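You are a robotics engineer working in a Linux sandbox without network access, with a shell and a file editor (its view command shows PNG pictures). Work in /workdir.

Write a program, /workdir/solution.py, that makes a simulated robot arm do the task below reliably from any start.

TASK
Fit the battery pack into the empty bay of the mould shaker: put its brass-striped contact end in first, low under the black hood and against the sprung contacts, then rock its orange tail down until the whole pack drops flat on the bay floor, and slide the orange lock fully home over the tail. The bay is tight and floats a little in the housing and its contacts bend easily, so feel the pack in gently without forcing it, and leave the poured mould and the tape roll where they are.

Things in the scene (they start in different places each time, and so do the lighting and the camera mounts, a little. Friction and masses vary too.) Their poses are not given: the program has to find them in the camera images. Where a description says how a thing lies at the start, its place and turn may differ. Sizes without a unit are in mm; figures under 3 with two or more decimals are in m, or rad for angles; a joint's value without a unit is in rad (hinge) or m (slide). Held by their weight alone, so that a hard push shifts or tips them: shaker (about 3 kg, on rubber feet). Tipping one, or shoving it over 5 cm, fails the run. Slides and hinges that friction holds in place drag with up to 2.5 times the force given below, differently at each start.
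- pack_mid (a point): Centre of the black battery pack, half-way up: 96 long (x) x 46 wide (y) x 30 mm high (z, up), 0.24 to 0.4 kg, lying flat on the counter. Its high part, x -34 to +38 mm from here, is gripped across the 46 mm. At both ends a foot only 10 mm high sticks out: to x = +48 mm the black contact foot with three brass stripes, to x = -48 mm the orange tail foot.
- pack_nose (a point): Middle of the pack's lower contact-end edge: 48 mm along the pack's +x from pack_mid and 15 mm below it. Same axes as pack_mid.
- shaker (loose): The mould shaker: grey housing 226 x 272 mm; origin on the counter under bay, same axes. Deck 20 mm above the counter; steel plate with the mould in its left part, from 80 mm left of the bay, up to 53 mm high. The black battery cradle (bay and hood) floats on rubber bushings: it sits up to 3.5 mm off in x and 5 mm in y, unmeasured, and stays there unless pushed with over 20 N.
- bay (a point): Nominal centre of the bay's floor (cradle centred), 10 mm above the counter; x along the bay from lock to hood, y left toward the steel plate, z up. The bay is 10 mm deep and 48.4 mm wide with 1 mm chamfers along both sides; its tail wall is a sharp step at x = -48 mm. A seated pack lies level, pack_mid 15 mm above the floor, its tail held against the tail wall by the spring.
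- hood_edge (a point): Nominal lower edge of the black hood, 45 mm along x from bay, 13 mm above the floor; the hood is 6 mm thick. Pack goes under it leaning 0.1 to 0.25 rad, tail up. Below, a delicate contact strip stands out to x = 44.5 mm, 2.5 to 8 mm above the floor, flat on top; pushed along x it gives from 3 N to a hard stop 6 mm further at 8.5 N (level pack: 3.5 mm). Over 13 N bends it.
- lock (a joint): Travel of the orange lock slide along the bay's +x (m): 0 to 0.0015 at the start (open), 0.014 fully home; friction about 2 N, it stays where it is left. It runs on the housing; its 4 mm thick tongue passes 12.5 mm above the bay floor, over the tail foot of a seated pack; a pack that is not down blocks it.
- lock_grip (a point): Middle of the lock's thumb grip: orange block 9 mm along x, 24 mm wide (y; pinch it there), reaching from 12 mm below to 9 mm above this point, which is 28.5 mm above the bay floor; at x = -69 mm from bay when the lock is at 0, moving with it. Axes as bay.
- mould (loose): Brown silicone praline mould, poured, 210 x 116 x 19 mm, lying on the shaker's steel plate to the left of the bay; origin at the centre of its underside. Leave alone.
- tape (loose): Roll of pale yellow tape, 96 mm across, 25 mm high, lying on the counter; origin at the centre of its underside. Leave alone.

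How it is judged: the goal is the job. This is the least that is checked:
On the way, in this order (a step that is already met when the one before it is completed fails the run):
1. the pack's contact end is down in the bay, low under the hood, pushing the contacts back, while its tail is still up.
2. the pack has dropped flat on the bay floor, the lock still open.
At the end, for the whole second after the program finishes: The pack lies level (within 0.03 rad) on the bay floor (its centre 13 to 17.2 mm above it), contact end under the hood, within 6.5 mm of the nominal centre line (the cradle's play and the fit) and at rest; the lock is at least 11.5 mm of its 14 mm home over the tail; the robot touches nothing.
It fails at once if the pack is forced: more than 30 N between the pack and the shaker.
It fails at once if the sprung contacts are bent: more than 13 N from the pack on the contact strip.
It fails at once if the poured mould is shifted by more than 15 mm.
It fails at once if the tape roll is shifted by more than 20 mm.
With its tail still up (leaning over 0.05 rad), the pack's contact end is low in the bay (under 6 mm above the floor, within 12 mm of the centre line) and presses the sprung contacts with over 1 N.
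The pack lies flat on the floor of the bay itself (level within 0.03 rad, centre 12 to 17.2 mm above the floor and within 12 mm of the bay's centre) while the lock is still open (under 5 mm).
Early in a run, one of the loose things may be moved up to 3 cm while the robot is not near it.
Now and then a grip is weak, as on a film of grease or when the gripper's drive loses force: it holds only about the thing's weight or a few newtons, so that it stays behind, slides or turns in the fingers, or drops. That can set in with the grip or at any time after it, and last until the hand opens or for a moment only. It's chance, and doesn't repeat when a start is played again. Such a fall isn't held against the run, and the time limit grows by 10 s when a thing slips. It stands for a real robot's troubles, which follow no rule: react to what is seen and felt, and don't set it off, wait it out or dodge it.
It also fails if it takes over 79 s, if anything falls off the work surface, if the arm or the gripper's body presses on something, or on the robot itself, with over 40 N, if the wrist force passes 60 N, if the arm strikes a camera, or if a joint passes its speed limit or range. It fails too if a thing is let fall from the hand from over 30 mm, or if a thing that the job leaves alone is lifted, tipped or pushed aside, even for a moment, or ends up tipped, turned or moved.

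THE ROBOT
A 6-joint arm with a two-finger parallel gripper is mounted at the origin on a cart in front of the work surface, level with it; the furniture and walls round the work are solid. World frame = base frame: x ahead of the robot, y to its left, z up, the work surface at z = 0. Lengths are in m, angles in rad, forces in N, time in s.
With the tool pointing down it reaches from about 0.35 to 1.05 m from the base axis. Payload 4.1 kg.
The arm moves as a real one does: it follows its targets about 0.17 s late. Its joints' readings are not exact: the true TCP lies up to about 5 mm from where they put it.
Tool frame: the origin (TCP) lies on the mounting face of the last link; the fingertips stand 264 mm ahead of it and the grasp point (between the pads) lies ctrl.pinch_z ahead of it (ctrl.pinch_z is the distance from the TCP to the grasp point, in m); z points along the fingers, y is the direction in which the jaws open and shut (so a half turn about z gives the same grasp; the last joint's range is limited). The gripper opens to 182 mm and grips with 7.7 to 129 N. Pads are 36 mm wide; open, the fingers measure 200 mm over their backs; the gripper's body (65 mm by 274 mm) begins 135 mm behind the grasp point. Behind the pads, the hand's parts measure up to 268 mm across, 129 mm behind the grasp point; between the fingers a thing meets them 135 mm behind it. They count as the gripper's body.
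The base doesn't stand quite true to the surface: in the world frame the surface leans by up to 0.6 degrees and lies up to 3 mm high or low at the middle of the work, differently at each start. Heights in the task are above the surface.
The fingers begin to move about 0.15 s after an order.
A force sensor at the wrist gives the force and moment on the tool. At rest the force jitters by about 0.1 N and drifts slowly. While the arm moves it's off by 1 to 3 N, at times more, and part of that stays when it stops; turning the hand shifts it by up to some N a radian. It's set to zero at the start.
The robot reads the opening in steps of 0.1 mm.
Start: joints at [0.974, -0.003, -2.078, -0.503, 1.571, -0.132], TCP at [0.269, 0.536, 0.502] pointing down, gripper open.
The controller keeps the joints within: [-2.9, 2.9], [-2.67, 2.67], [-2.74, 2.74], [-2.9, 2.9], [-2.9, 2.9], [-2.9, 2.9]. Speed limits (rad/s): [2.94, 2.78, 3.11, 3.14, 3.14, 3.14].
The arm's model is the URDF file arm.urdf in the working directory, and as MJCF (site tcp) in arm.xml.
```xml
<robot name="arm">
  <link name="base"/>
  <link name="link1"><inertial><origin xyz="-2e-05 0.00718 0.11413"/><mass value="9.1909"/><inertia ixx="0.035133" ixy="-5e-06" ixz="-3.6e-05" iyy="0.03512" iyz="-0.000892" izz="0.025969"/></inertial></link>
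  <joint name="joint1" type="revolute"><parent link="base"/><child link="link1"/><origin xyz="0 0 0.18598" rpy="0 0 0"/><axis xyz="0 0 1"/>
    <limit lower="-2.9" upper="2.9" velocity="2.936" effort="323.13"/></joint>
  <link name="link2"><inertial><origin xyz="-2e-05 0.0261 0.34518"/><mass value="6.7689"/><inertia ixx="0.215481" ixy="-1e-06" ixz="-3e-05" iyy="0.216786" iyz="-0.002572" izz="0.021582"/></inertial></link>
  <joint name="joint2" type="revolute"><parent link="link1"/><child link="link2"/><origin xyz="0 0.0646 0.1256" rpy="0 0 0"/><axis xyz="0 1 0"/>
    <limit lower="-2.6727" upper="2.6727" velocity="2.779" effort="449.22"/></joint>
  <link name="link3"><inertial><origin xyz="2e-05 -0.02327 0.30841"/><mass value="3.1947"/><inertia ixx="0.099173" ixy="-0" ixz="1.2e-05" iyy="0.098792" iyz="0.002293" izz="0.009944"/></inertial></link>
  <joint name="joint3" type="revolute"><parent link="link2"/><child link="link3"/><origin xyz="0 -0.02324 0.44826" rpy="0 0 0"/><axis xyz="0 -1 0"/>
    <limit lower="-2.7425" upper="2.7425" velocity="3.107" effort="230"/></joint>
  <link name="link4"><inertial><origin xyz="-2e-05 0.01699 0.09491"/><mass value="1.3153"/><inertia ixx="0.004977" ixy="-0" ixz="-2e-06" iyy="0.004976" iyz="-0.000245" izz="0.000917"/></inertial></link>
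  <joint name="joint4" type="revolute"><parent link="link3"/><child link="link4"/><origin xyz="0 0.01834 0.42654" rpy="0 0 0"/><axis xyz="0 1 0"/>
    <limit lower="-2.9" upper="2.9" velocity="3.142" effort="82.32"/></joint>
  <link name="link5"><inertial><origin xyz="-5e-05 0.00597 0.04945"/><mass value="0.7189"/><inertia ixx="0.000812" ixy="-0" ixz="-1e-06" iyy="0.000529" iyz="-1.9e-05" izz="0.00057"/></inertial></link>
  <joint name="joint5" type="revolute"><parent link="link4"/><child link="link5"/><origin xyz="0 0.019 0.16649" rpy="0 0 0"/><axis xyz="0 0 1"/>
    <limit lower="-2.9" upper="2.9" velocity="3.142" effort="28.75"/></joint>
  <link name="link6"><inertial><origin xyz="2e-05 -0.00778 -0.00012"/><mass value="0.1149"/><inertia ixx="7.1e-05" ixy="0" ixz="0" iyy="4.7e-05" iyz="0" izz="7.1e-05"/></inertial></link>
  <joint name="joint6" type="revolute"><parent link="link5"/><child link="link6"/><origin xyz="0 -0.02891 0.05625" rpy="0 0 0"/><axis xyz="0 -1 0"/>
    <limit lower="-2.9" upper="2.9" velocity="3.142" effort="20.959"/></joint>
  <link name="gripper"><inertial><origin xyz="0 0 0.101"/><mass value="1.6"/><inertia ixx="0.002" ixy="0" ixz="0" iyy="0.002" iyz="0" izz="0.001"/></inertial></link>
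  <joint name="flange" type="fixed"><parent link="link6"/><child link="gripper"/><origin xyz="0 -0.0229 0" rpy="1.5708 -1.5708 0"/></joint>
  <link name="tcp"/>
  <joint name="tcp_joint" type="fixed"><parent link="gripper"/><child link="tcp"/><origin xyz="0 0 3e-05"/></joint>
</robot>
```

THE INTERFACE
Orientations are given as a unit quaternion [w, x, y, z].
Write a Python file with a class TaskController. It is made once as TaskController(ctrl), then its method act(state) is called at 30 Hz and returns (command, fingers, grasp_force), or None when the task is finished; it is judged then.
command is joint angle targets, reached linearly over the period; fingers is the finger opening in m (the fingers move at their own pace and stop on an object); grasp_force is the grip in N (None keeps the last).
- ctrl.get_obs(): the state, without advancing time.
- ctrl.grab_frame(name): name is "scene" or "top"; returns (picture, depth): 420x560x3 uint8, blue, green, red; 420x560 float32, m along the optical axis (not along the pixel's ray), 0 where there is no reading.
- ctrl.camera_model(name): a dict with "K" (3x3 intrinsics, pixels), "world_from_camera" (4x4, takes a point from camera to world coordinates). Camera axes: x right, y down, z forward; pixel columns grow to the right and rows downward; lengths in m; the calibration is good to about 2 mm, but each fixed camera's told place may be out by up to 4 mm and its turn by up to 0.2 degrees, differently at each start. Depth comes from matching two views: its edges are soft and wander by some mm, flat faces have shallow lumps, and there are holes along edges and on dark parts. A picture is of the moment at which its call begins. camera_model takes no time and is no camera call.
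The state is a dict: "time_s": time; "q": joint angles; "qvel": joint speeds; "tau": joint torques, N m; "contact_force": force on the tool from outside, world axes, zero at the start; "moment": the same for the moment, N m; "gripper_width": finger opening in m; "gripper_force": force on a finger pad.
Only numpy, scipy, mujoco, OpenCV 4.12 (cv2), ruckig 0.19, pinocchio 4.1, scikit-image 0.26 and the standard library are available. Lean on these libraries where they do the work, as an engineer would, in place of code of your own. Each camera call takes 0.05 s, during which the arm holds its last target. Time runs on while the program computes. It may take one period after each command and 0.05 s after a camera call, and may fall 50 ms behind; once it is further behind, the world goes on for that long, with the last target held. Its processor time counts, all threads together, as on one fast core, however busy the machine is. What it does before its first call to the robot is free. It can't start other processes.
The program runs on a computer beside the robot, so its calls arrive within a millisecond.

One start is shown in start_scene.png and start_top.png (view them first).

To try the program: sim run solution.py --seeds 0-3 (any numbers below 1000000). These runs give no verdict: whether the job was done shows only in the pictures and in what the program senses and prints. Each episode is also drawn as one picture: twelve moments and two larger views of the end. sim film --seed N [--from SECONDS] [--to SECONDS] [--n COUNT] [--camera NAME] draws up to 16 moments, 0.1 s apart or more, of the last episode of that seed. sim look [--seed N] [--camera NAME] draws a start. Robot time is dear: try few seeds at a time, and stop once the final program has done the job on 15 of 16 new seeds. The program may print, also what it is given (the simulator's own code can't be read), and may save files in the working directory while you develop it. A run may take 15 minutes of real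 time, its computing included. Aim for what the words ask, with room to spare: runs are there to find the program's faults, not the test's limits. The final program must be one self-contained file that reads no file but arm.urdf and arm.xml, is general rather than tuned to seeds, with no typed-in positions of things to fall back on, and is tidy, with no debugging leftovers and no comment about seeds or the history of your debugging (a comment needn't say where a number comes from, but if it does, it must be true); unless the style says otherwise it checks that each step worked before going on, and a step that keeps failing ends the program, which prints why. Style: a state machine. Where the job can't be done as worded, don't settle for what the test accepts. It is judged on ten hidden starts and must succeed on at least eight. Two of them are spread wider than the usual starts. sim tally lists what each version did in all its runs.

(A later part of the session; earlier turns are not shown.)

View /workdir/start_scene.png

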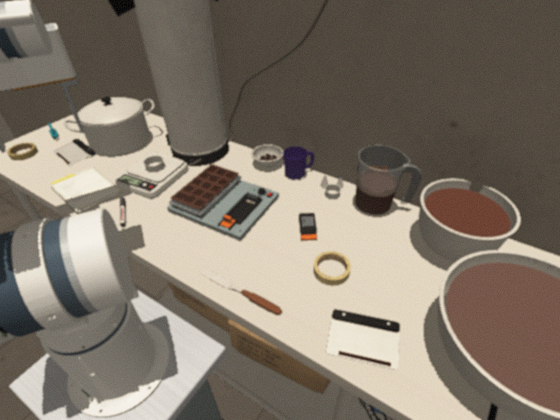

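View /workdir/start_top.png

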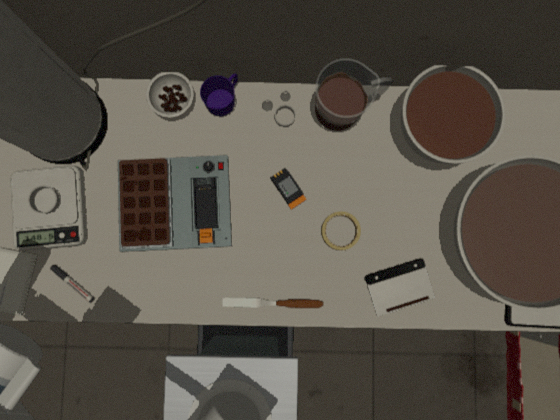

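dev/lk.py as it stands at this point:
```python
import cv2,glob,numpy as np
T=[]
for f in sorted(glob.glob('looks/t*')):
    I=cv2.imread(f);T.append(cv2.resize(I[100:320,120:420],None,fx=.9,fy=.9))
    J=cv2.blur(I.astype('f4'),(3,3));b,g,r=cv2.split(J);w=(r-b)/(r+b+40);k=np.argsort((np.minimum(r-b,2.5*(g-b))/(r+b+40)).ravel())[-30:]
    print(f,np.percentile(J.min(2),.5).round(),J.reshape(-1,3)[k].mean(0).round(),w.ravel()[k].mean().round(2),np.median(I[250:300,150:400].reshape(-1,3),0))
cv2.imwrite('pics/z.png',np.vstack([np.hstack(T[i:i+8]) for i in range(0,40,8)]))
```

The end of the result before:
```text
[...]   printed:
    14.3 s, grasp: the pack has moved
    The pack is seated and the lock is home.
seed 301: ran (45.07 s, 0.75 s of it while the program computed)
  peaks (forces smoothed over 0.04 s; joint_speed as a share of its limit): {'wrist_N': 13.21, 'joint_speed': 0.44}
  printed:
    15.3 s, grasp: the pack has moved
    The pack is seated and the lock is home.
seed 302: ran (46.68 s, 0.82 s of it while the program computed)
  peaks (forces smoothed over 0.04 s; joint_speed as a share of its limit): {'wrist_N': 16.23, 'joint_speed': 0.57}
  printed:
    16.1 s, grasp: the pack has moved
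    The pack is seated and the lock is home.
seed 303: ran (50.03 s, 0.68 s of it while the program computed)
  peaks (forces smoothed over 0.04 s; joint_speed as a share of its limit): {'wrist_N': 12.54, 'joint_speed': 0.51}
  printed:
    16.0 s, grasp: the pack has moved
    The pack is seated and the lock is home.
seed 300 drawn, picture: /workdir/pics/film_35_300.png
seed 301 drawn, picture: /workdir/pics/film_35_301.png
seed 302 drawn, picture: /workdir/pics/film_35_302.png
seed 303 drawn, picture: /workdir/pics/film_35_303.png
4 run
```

```bash
cd /workdir && cat > dev/ends.py <<'E'
import cv2,sys,numpy as np
O=[]
for f in sys.argv[1:]:
    I=cv2.imread(f);a=cv2.resize(I[790:1010,90:480],None,fx=2.3,fy=2.3,interpolation=cv2.INTER_CUBIC);cv2.putText(a,f[-7:-4],(5,25),0,.9,(255,0,0),2);O.append(a)
while len(O)%2:O.append(O[0]*0)
cv2.imwrite('pics/z.png',np.vstack([np.hstack(O[i:i+2]) for i in range(0,len(O),2)]))
E
python dev/ends.py pics/film_35_30*.png; sim run solution.py --seeds 304-307
```

View /workdir/pics/z.png

```text
seed 304: ran (46.21 s, 0.46 s of it while the program computed)
  peaks (forces smoothed over 0.04 s; joint_speed as a share of its limit): {'wrist_N': 14.3, 'joint_speed': 0.52}
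  printed:
    14.6 s, grasp: the pack has moved
    The pack is seated and the lock is home.
seed 305: ran (45.07 s, 0.78 s of it while the program computed)
  peaks (forces smoothed over 0.04 s; joint_speed as a share of its limit): {'wrist_N': 13.74, 'joint_speed': 0.43}
  printed:
    14.7 s, grasp: the pack has moved
    The pack is seated and the lock is home.
seed 306: ran (45.14 s, 0.99 s of it while the program computed)
  peaks (forces smoothed over 0.04 s; joint_speed as a share of its limit): {'wrist_N': 14.98, 'joint_speed': 0.62}
  printed:
    14.9 s, grasp: the pack has moved
    The pack is seated and the lock is home.
seed 307: ran (46.85 s, 0.73 s of it while the program computed)
  peaks (forces smoothed over 0.04 s; joint_speed as a share of its limit): {'wrist_N': 13.65, 'joint_speed': 0.45}
  printed:
    15.2 s, grasp: the pack has moved
    The pack is seated and the lock is home.
seed 304 drawn, picture: /workdir/pics/film_39_304.png
seed 305 drawn, picture: /workdir/pics/film_39_305.png
seed 306 drawn, picture: /workdir/pics/film_39_306.png
seed 307 drawn, picture: /workdir/pics/film_39_307.png
4 run
```

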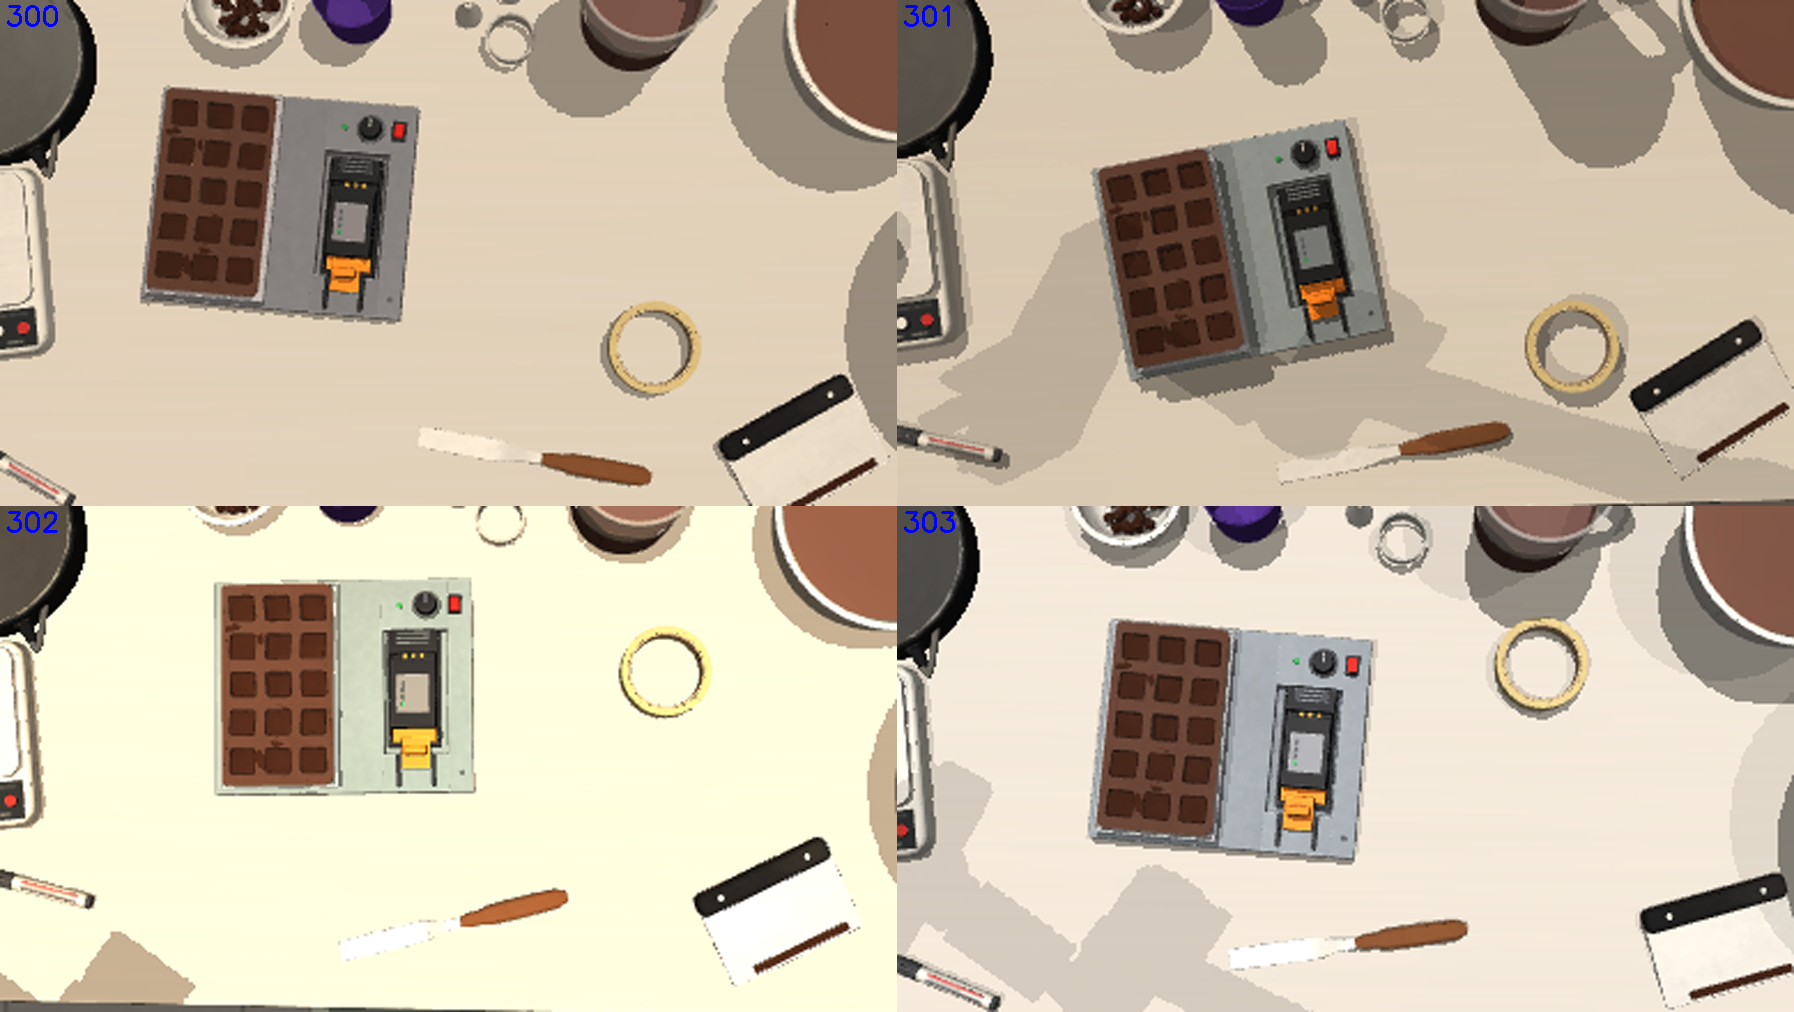

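```bash
cd /workdir && sim run solution.py --seeds 308-311
```

```text
seed 308: ran (45.71 s, 0.69 s of it while the program computed)
  peaks (forces smoothed over 0.04 s; joint_speed as a share of its limit): {'wrist_N': 13.15, 'joint_speed': 0.43}
  printed:
    14.6 s, grasp: the pack has moved
    The pack is seated and the lock is home.
seed 309: ran (48.13 s, 0.78 s of it while the program computed)
  peaks (forces smoothed over 0.04 s; joint_speed as a share of its limit): {'wrist_N': 11.96, 'joint_speed': 0.41}
  printed:
    16.7 s, grasp: the pack has moved
    The pack is seated and the lock is home.
seed 310: ran (59.88 s, 1.32 s of it while the program computed)
  peaks (forces smoothed over 0.04 s; joint_speed as a share of its limit): {'wrist_N': 18.35, 'joint_speed': 0.59}
  printed:
    15.7 s, grasp: the pack has moved
    23.6 s, carry: the hand ran into something
    The pack is seated and the lock is home.
seed 311: ran (47.47 s, 0.82 s of it while the program computed)
  peaks (forces smoothed over 0.04 s; joint_speed as a share of its limit): {'wrist_N': 15.2, 'joint_speed': 0.65}
  printed:
    16.4 s, grasp: the pack has moved
    The pack is seated and the lock is home.
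seed 308 drawn, picture: /workdir/pics/film_43_308.png
seed 309 drawn, picture: /workdir/pics/film_43_309.png
seed 310 drawn, picture: /workdir/pics/film_43_310.png
seed 311 drawn, picture: /workdir/pics/film_43_311.png
4 run
```

```bash
cd /workdir && sim film --seed 310 --from 22 --to 27 --n 12 --camera scene; sim film --seed 310 --from 22.4 --to 30 --n 12 --camera top
```

```text
picture: /workdir/pics/part_1_310.png
picture: /workdir/pics/part_2_310.png
```

View /workdir/pics/part_1_310.png

View /workdir/pics/film_43_310.png

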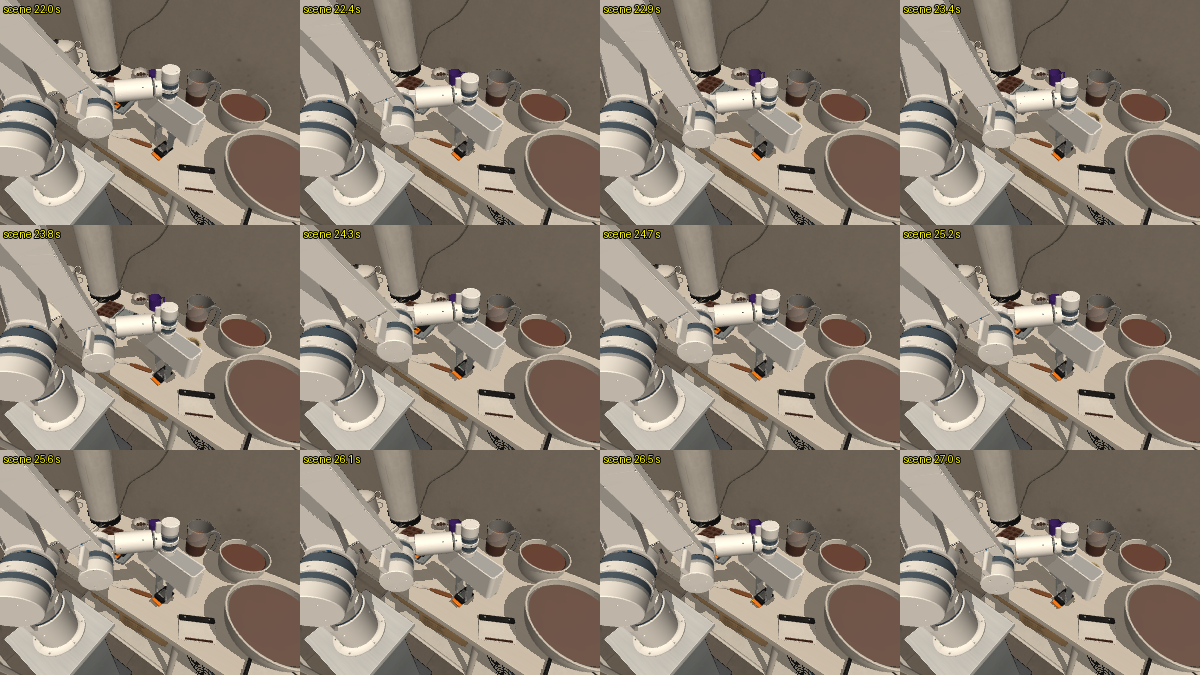

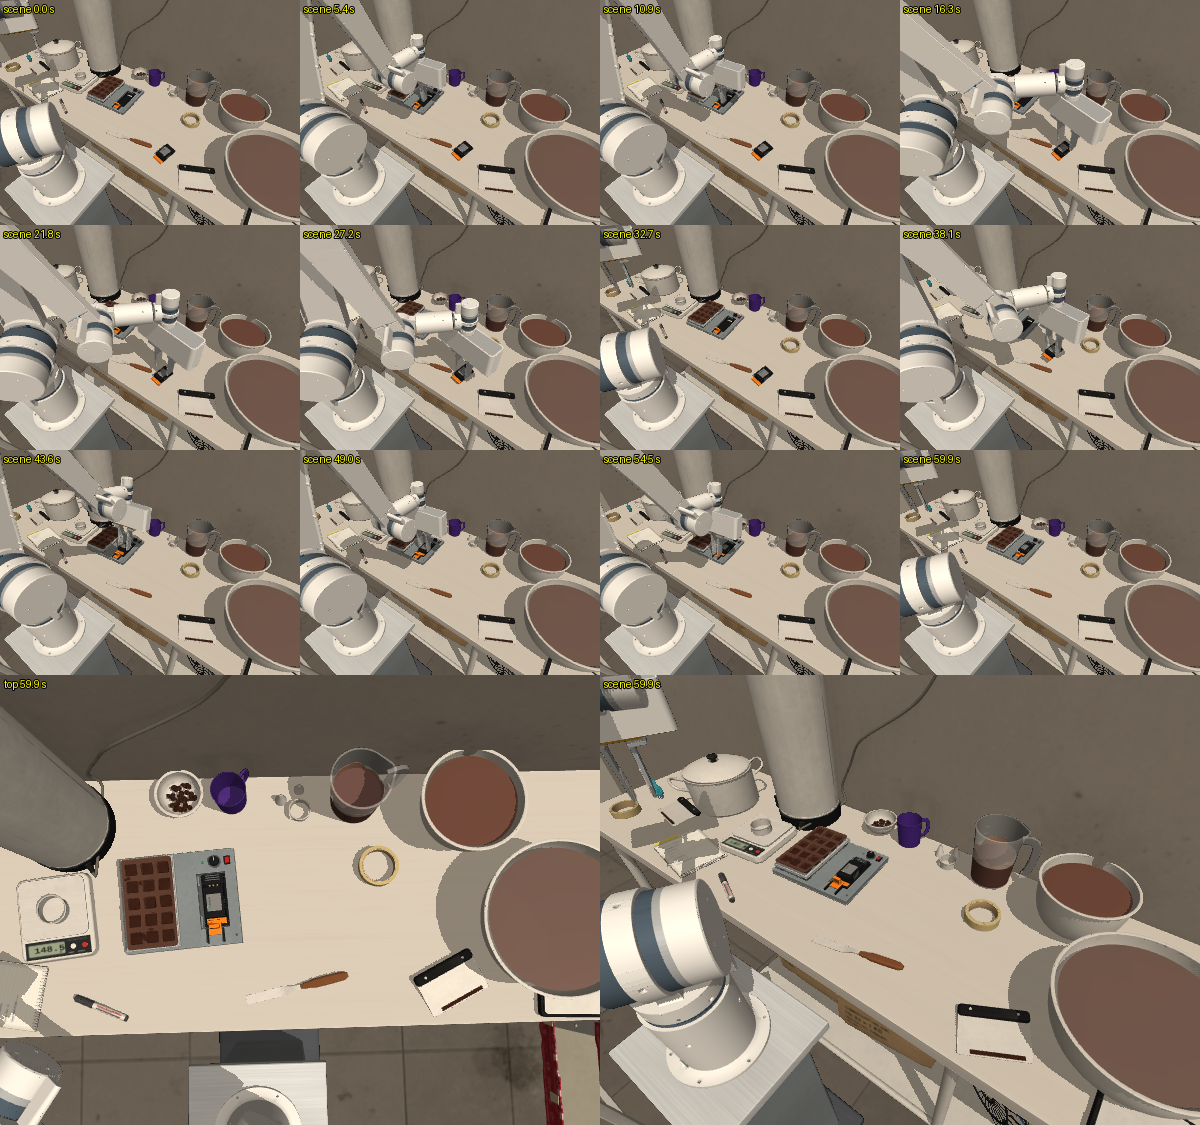

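```bash
cd /workdir && sim run dev/logged.py --seeds 310 | grep -v spot; cat dev/show.py; cat dev/reach.py
```

```text
seed 310: ran (46.47 s, 0.72 s of it while the program computed)
  peaks (forces smoothed over 0.04 s; joint_speed as a share of its limit): {'wrist_N': 17.57, 'joint_speed': 0.59}
  printed:
       shaker [522.6  95.7   8.8] 0.0814 lock 0.2
       feel 5.5 [-0. -0. -1.] [-0.38  0.82 -3.06]
       feel 7.5 [-0.1  1.  -0. ] [ 0.26 11.02  0.55]
       feel 9.4 [ 0.1 -1.   0. ] [  0.18 -19.67   0.36]
       feel 12.4 [-1.  -0.1  0. ] [-32.13  -4.02   0.58]
    15.3 s, grasp: the pack has moved
       pack in bay [-150.4 -362.5   -9.9] [ 0.     0.001 -0.318]
       shaker [522.6  95.7   8.9] 0.0813 lock 0.2
       correct [-0.   -0.   -0.25] y 0.00
       correct [1.5 0.  0. ] y 0.00
       pack in bay [47.7  0.8  1.6] [ 0.03  -0.037  0.009]
       shaker [522.7  95.5   8.8] 0.0821 lock 14.0
    The pack is seated and the lock is home.
       feel_bay 0.0 [ 8  5 15] | grasp 13.8 [3 6 3] | look 15.3 [3 4 4] | grasp 18.6 [4 5 2] | carry 23.0 [2 4 5] | land 26.3 [2 1 5] | press_contacts 30.0 [6 1 2] | rock 32.1 [7 2 3] | release 35.9 [6 1 6] | close_lock 37.1 [ 9 13 11] | verify 42.2 [3 5 3] | end 44.8 [0 1 0] id 378900
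       camerr [-1.8 -4.5 -3. ] cradle [ 0.8 -4.4]
seed 310 drawn, picture: /workdir/pics/film_44_310.png
1 run
import pickle,numpy as np,sys
log,bay=pickle.load(open(sys.argv[1],'rb'));B=np.linalg.inv(bay);R=bay[:3,:3]
t0,t1=float(sys.argv[2]),float(sys.argv[3]);k=int(sys.argv[4])
f=lambda v,p=2:' '.join('%7.*f'%(p,x) for x in v)
for st,c,m,tag in log[::k]:
    if t0<=st['time_s']<=t1:
        c=B@c;m=B@m
        print('%5.2f'%st['time_s'],f(c[:3,3]*1e3),'|',f(m[:3,3]*1e3),'%6.3f'%-m[2,0],'|',f((st['contact_force']-st.get('bias',0))@R),'|',f(st['moment']@R),'%5.1f %5.1f'%(st['gripper_width']*1e3,st['gripper_force']),tag[:14])
exec(open('solution.py').read())
q=np.array([0.974, -0.003, -2.078, -0.503, 1.571, -0.132]);st=dict(q=q,time_s=0,gripper_width=.1,contact_force=np.zeros(3))
pil=.84*np.array([np.cos(.57),np.sin(.57)]);W=[]
for x in(.36,.4,.45,.6,.66):
  for y in(-.45,-.33,-.15,0,.15):
    for yaw in(-1,0,1):
      if np.hypot(x,y)<.43 or (y>=0 and x>.6):continue
      if y>=0:yaw*=.45
      h=Hand(st);home=h.goal;q3=0;v=0;cl=9
      try:
        for p in(shift(x,y,.065)@turn(Z*yaw),shift(x,y,.015)@turn(Z*yaw),shift(.48,.1,.06)@turn(Y*.22),shift(x,y,.1)@turn(Z*yaw),home):
            last=h.joints
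            for _ in h.move(p):
                q3=max(q3,-h.joints[2]);v=max(v,(abs(h.joints-last)/DT/[2.94,2.78,3.11,3.14,3.14,3.14]).max());last=h.joints
                c=apply(h.goal,np.array([(.033,b,.2) for b in np.linspace(-.137,.137,9)]));cl=min(cl,np.linalg.norm(c[:,:2]-pil,axis=1).min()-.11)
        W.append((q3,v,cl))
      except Fault as f:print(x,y,yaw,f)
W=np.array(W);print(W.max(0),W.min(0))
```

```bash
cd /workdir && python dev/show.py data/run_378900.pkl 21.6 23.9 1; python - <<'E'
import pickle,numpy as np,glob
for f in glob.glob('/workdir/data/run_*.pkl'):
    try:log,_=pickle.load(open(f,'rb'))
    except: continue
    tags=[l[3] for l in log];F=np.array([l[0]['contact_force'] for l in log])
    for i in range(1,len(log)):
        if tags[i]=='carry' and tags[i-1]!='carry':
            print(f[-10:],round(log[i][0]['time_s'],1),F[i-3:i].mean(0).round(1),np.abs(F[i:i+20]-F[i-3:i].mean(0)).max(0).round(1),log[i][0]['q'][2].round(2))
E
```

```text
21.60 -196.31 -347.15   54.93 | -196.10 -347.23   55.34 -0.001 |   -0.49   -0.78    0.14 |    0.02    0.02   -0.09  60.0   0.0 grasp
21.63 -196.31 -347.15   54.58 | -195.89 -347.00   55.34 -0.001 |    0.03   -0.93   -0.18 |    0.04    0.00   -0.10  60.0   0.0 grasp
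21.67 -196.31 -347.15   53.89 | -195.72 -346.80   55.31 -0.001 |    0.08   -0.38    0.65 |    0.06   -0.03   -0.10  60.0   0.0 grasp
21.70 -196.31 -347.15   52.76 | -195.65 -346.86   55.02 -0.001 |   -0.52   -0.98    0.53 |    0.02    0.02   -0.10  60.0   0.0 grasp
21.73 -196.31 -347.15   51.13 | -195.58 -346.94   54.29 -0.000 |   -0.36   -0.77    0.73 |    0.03    0.00   -0.10  60.0   0.0 grasp
21.77 -196.31 -347.15   49.07 | -195.66 -346.82   53.04  0.000 |   -0.23   -0.62    0.38 |    0.02   -0.01   -0.09  60.0   0.0 grasp
21.80 -196.31 -347.15   46.70 | -195.83 -346.57   51.35  0.001 |   -0.45   -0.66    0.75 |    0.04   -0.02   -0.08  60.0   0.0 grasp
21.83 -196.31 -347.15   44.13 | -196.06 -346.44   49.30  0.001 |   -0.75   -0.47    0.68 |    0.06    0.01   -0.10  60.0   0.0 grasp
21.87 -196.32 -347.15   41.48 | -196.20 -346.51   47.01  0.001 |   -1.04   -0.16    0.21 |    0.04    0.02   -0.10  60.0   0.0 grasp
21.90 -196.32 -347.15   38.81 | -196.13 -346.60   44.62  0.001 |   -0.43   -0.33    0.52 |    0.08   -0.02   -0.10  60.0   0.0 grasp
21.93 -196.32 -347.15   36.14 | -195.97 -346.76   42.21  0.000 |   -0.19   -1.11    0.40 |    0.04   -0.03   -0.11  60.0   0.0 grasp
21.97 -196.32 -347.15   33.48 | -195.87 -346.85   39.64 -0.000 |    0.06   -0.80    0.11 |    0.03   -0.02   -0.09  60.0   0.0 grasp
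22.00 -196.32 -347.15   30.81 | -195.86 -346.82   36.93  0.000 |   -0.17   -1.40   -0.31 |    0.03   -0.02   -0.09  60.0   0.0 grasp
22.03 -196.32 -347.15   28.14 | -195.88 -346.75   34.21  0.000 |   -0.81   -0.29   -0.40 |    0.04   -0.01   -0.09  60.0   0.0 grasp
22.07 -196.32 -347.15   25.48 | -195.91 -346.67   31.50  0.000 |   -1.17   -0.91   -0.10 |    0.03   -0.01   -0.10  60.0   0.0 grasp
22.10 -196.32 -347.15   22.81 | -195.91 -346.62   28.83  0.000 |   -1.29   -0.59    0.28 |    0.04   -0.01   -0.11  60.0   0.0 grasp
22.13 -196.32 -347.15   20.14 | -195.97 -346.65   26.17  0.000 |   -1.01   -0.01    0.30 |    0.04   -0.01   -0.10  60.0   0.0 grasp
22.17 -196.32 -347.15   17.48 | -196.11 -346.78   23.51  0.000 |   -0.77    0.46   -0.27 |    0.04   -0.01   -0.10  60.0   0.0 grasp
22.20 -196.32 -347.15   14.85 | -196.21 -346.88   20.87  0.000 |   -0.86   -0.73   -0.31 |    0.02    0.01   -0.09  60.0   0.0 grasp
22.23 -196.32 -347.15   12.35 | -196.21 -346.90   18.22  0.000 |   -0.61   -0.23   -0.02 |    0.03    0.00   -0.10  60.0   0.0 grasp
22.27 -196.32 -347.15   10.11 | -196.20 -346.87   15.57  0.000 |   -0.88   -0.47   -0.05 |    0.03   -0.00   -0.08  60.0   0.0 grasp
22.30 -196.32 -347.15    8.23 | -196.22 -346.81   12.94  0.000 |   -0.53   -0.51   -0.53 |    0.03   -0.01   -0.09  60.0   0.0 grasp
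22.33 -196.32 -347.15    6.82 | -196.27 -346.70   10.42  0.001 |   -0.35   -0.07   -0.43 |    0.04   -0.00   -0.10  60.0   0.0 grasp
22.37 -196.32 -347.15    5.91 | -196.36 -346.56    8.16  0.001 |   -0.23   -1.09   -1.10 |    0.04   -0.00   -0.11  60.0   0.0 grasp
22.40 -196.32 -347.15    5.39 | -196.47 -346.38    6.30  0.002 |   -0.57   -0.88   -1.54 |    0.03   -0.01   -0.09  60.0   0.0 grasp
22.43 -196.32 -347.15    5.15 | -196.57 -346.23    4.99  0.002 |   -0.99   -1.28   -1.22 |    0.05   -0.01   -0.10  60.0   0.0 grasp
22.47 -196.32 -347.15    5.08 | -196.62 -346.16    4.32  0.002 |   -0.91   -0.82   -0.55 |    0.06   -0.00   -0.10  60.0   0.0 grasp
22.50 -196.32 -347.15    5.08 | -196.54 -346.25    4.24  0.002 |   -0.98   -0.41   -0.16 |    0.05   -0.01   -0.10  60.0   0.0 grasp
22.53 -196.32 -347.15    5.08 | -196.42 -346.41    4.39  0.001 |   -0.42   -0.88    0.45 |    0.01   -0.03   -0.10  60.0   0.0 grasp
22.57 -196.32 -347.15    5.08 | -196.39 -346.45    4.42  0.001 |   -0.39   -0.90    0.43 |    0.02   -0.03   -0.09  60.0   0.0 grasp
22.60 -196.32 -347.15    5.08 | -196.38 -346.45    4.45  0.001 |   -0.95   -0.30   -0.30 |    0.06    0.00   -0.09  60.0   0.0 grasp
22.63 -196.32 -347.15    5.08 | -196.30 -346.57    4.66  0.001 |   -0.40   -0.20    0.07 |    0.05   -0.01   -0.09  60.0   0.0 grasp
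22.67 -196.32 -347.15    5.08 | -196.18 -346.72    4.93  0.000 |   -0.12   -0.80    0.33 |    0.02   -0.01   -0.09  60.0   0.0 grasp
22.70 -196.32 -347.15    5.08 | -196.11 -346.81    5.10 -0.000 |   -0.16   -0.67    0.43 |    0.03   -0.02   -0.10  60.0   0.0 grasp
22.73 -196.32 -347.15    5.08 | -196.10 -346.84    5.15 -0.000 |   -0.45   -0.51    0.37 |    0.04   -0.01   -0.10  60.0   0.0 grasp
22.77 -196.32 -347.15    5.08 | -196.10 -346.84    5.15 -0.000 |   -0.25   -0.63    0.00 |    0.05    0.00   -0.09  60.0   0.0 grasp
22.80 -196.32 -347.15    5.08 | -196.10 -346.83    5.15 -0.000 |   -0.53   -0.61    0.07 |    0.03   -0.01   -0.09  59.0   0.0 grasp
22.83 -196.32 -347.15    5.08 | -196.09 -346.84    5.16 -0.000 |   -0.58   -0.75   -0.15 |    0.02   -0.01   -0.10  54.5   0.0 grasp
22.87 -196.32 -347.15    5.08 | -196.09 -346.84    5.16 -0.000 |   -0.24   -0.54    0.08 |    0.03   -0.01   -0.10  48.2   0.0 grasp
22.90 -196.32 -347.15    5.08 | -196.27 -346.98    5.15  0.000 |   -1.68   -2.23   -1.99 |   -0.19    0.18   -0.11  45.8  70.0 grasp
22.93 -196.32 -347.15    5.08 | -196.29 -346.99    5.15  0.000 |   -0.32   -0.63   -1.19 |    0.11   -0.08   -0.09  45.8  70.0 grasp
22.97 -196.32 -347.15    5.08 | -196.29 -346.98    5.15  0.000 |    0.04   -0.59   -1.34 |    0.07   -0.09   -0.09  45.8  70.0 grasp
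23.00 -196.32 -347.15    5.08 | -196.29 -346.98    5.15  0.000 |   -0.39   -0.55   -1.15 |    0.07   -0.09   -0.09  45.8  70.0 grasp
23.03 -196.32 -347.15    5.10 | -196.29 -346.98    5.15  0.000 |   -0.17   -0.52   -1.25 |    0.07   -0.08   -0.08  45.8  70.0 carry
23.17 -196.33 -347.15    5.21 | -196.29 -346.98    5.15  0.000 |   -0.14   -0.43   -1.59 |    0.08   -0.09   -0.10  45.8  70.0 carry
23.20 -196.33 -347.16    5.53 | -196.30 -346.98    5.15  0.000 |   -0.27   -0.63   -1.69 |    0.08   -0.09   -0.10  45.8  70.0 carry
23.23 -196.33 -347.16    6.14 | -196.30 -346.98    5.15  0.000 |   -0.35   -0.59   -1.46 |    0.08   -0.08   -0.09  45.8  70.0 carry
23.27 -196.34 -347.17    7.15 | -196.33 -346.96    5.21  0.000 |   -0.29   -0.85   -2.87 |   -0.04   -0.02   -0.11  45.8  70.0 carry
23.30 -196.35 -347.18    8.65 | -196.65 -346.55    5.30  0.002 |   -0.86   -0.54   -4.00 |    0.05    0.04   -0.09  45.8  70.0 carry
23.33 -196.36 -347.20   10.72 | -196.94 -346.18    5.86  0.003 |   -0.44   -0.42   -4.57 |    0.10    0.04   -0.10  45.8  70.0 carry
23.37 -196.38 -347.22   13.27 | -196.98 -346.16    7.17  0.003 |   -0.89    0.11   -3.92 |    0.11    0.06   -0.09  45.8  70.0 carry
23.40 -196.40 -347.24   16.21 | -196.87 -346.33    9.10  0.002 |   -0.32   -1.41   -3.44 |    0.03   -0.01   -0.10  45.8  70.0 carry
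23.43 -196.42 -347.27   19.44 | -196.79 -346.46   11.54  0.002 |   -0.08   -2.11   -3.39 |   -0.03   -0.04   -0.10  45.8  70.0 carry
23.47 -196.45 -347.29   22.86 | -196.87 -346.40   14.35  0.002 |   -0.28   -1.34   -3.17 |   -0.03   -0.04   -0.09  45.8  70.0 carry
23.50 -196.47 -347.32   26.37 | -197.16 -346.08   17.33  0.002 |   -0.58    0.10   -3.28 |    0.04    0.00   -0.09  45.8  70.0 carry
23.53 -196.49 -347.35   29.87 | -197.43 -345.79   20.54  0.003 |   -0.34   -0.16   -3.57 |    0.10    0.05   -0.10  45.8  70.0 carry
23.57 -196.52 -347.37   33.27 | -197.43 -345.84   24.18  0.003 |   -0.76    0.25   -4.29 |    0.10    0.05   -0.10  45.8  70.0 carry
23.60 -196.54 -347.40   36.46 | -197.20 -346.20   28.12  0.002 |   -0.97   -0.83   -4.00 |    0.06    0.01   -0.09  45.8  70.0 carry
23.63 -196.56 -347.42   39.34 | -196.87 -346.69   32.10  0.001 |   -1.03    0.45   -3.83 |    0.03    0.01   -0.08  45.8  70.0 carry
23.67 -196.57 -347.44   41.82 | -196.56 -347.15   35.88  0.000 |   -0.49   -0.19   -2.65 |    0.02   -0.01   -0.10  45.8  70.0 carry
23.70 -196.59 -347.46   43.79 | -196.31 -347.53   39.32 -0.001 |   -0.75   -0.35   -2.27 |    0.02    0.00   -0.10  45.8  70.0 carry
23.73 -196.60 -347.47   45.21 | -196.14 -347.80   42.27 -0.001 |   -1.54   -0.71   -2.11 |    0.03   -0.01   -0.09  45.8  70.0 carry
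23.77 -196.60 -347.47   46.14 | -196.02 -348.00   44.69 -0.002 |   -0.60   -1.20   -2.80 |    0.02   -0.00   -0.10  45.8  70.0 carry
23.80 -196.61 -347.48   46.70 | -195.93 -348.13   46.45 -0.002 |   -0.59   -1.13   -2.12 |    0.05    0.01   -0.09  45.8  70.0 carry
23.83 -196.61 -347.48   46.97 | -195.83 -348.28   47.59 -0.002 |   -0.08   -1.09   -1.84 |    0.04    0.01   -0.10  45.8  70.0 carry
23.87 -196.61 -347.48   47.07 | -195.72 -348.44   48.20 -0.002 |    0.08   -1.00   -1.62 |    0.01   -0.03   -0.10  45.8  70.0 carry
23.90 -196.61 -347.48   47.08 | -195.77 -348.37   48.27 -0.002 |   -0.38   -0.38   -2.33 |    0.08    0.04   -0.10  45.8  70.0 carry
412462.pkl 21.4 [-0.3  1.7  0.1] [1.3 1.4 5.4] -2.37
412462.pkl 37.4 [0.8 0.8 2.5] [2.9 4.  6.7] -2.33
412462.pkl 50.1 [-0.2  1.5  0.8] [0.8 0.6 5.9] -2.37
378900.pkl 23.0 [-0.  -2.1 -1.2] [1.3 1.5 3.3] -2.63
400673.pkl 22.5 [ 3.3 -2.2  0.8] [2.2 1.2 5.1] -2.22
400673.pkl 32.2 [ 2.5 -4.1  0.8] [1.  2.3 5.2] -2.53
388963.pkl 22.3 [ 0.1 -0.8 -0.1] [1.7 0.9 3.4] -2.16
413968.pkl 22.1 [-3.1  0.3  0.3] [1.3 1.1 5. ] -2.24
413968.pkl 32.3 [-1.8 -0.1  0.5] [1.2 1.  3.8] -2.31
374756.pkl 22.4 [0.3 1.3 0.7] [1.5 1.4 6.1] -2.48
384761.pkl 22.4 [-1.  -0.5 -0. ] [1.4 1.  4.4] -2.3
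384761.pkl 38.5 [-0.8 -0.5  0.2] [1.2 1.5 3.7] -2.35
409988.pkl 22.2 [0.9 1.4 0.6] [1.2 1.2 5.2] -2.42
374982.pkl 22.0 [-0.8  0.7 -0.2] [0.9 0.9 5.2] -2.35
378116.pkl 23.5 [-2.2  1.1  1. ] [1.5 1.7 7.3] -2.13
378516.pkl 21.1 [ 1.5 -0.9  0.1] [1.7 1.3 5.2] -2.46
378516.pkl 34.4 [ 1.6 -0.3  0.2] [1.2 1.1 4.9] -2.46
```

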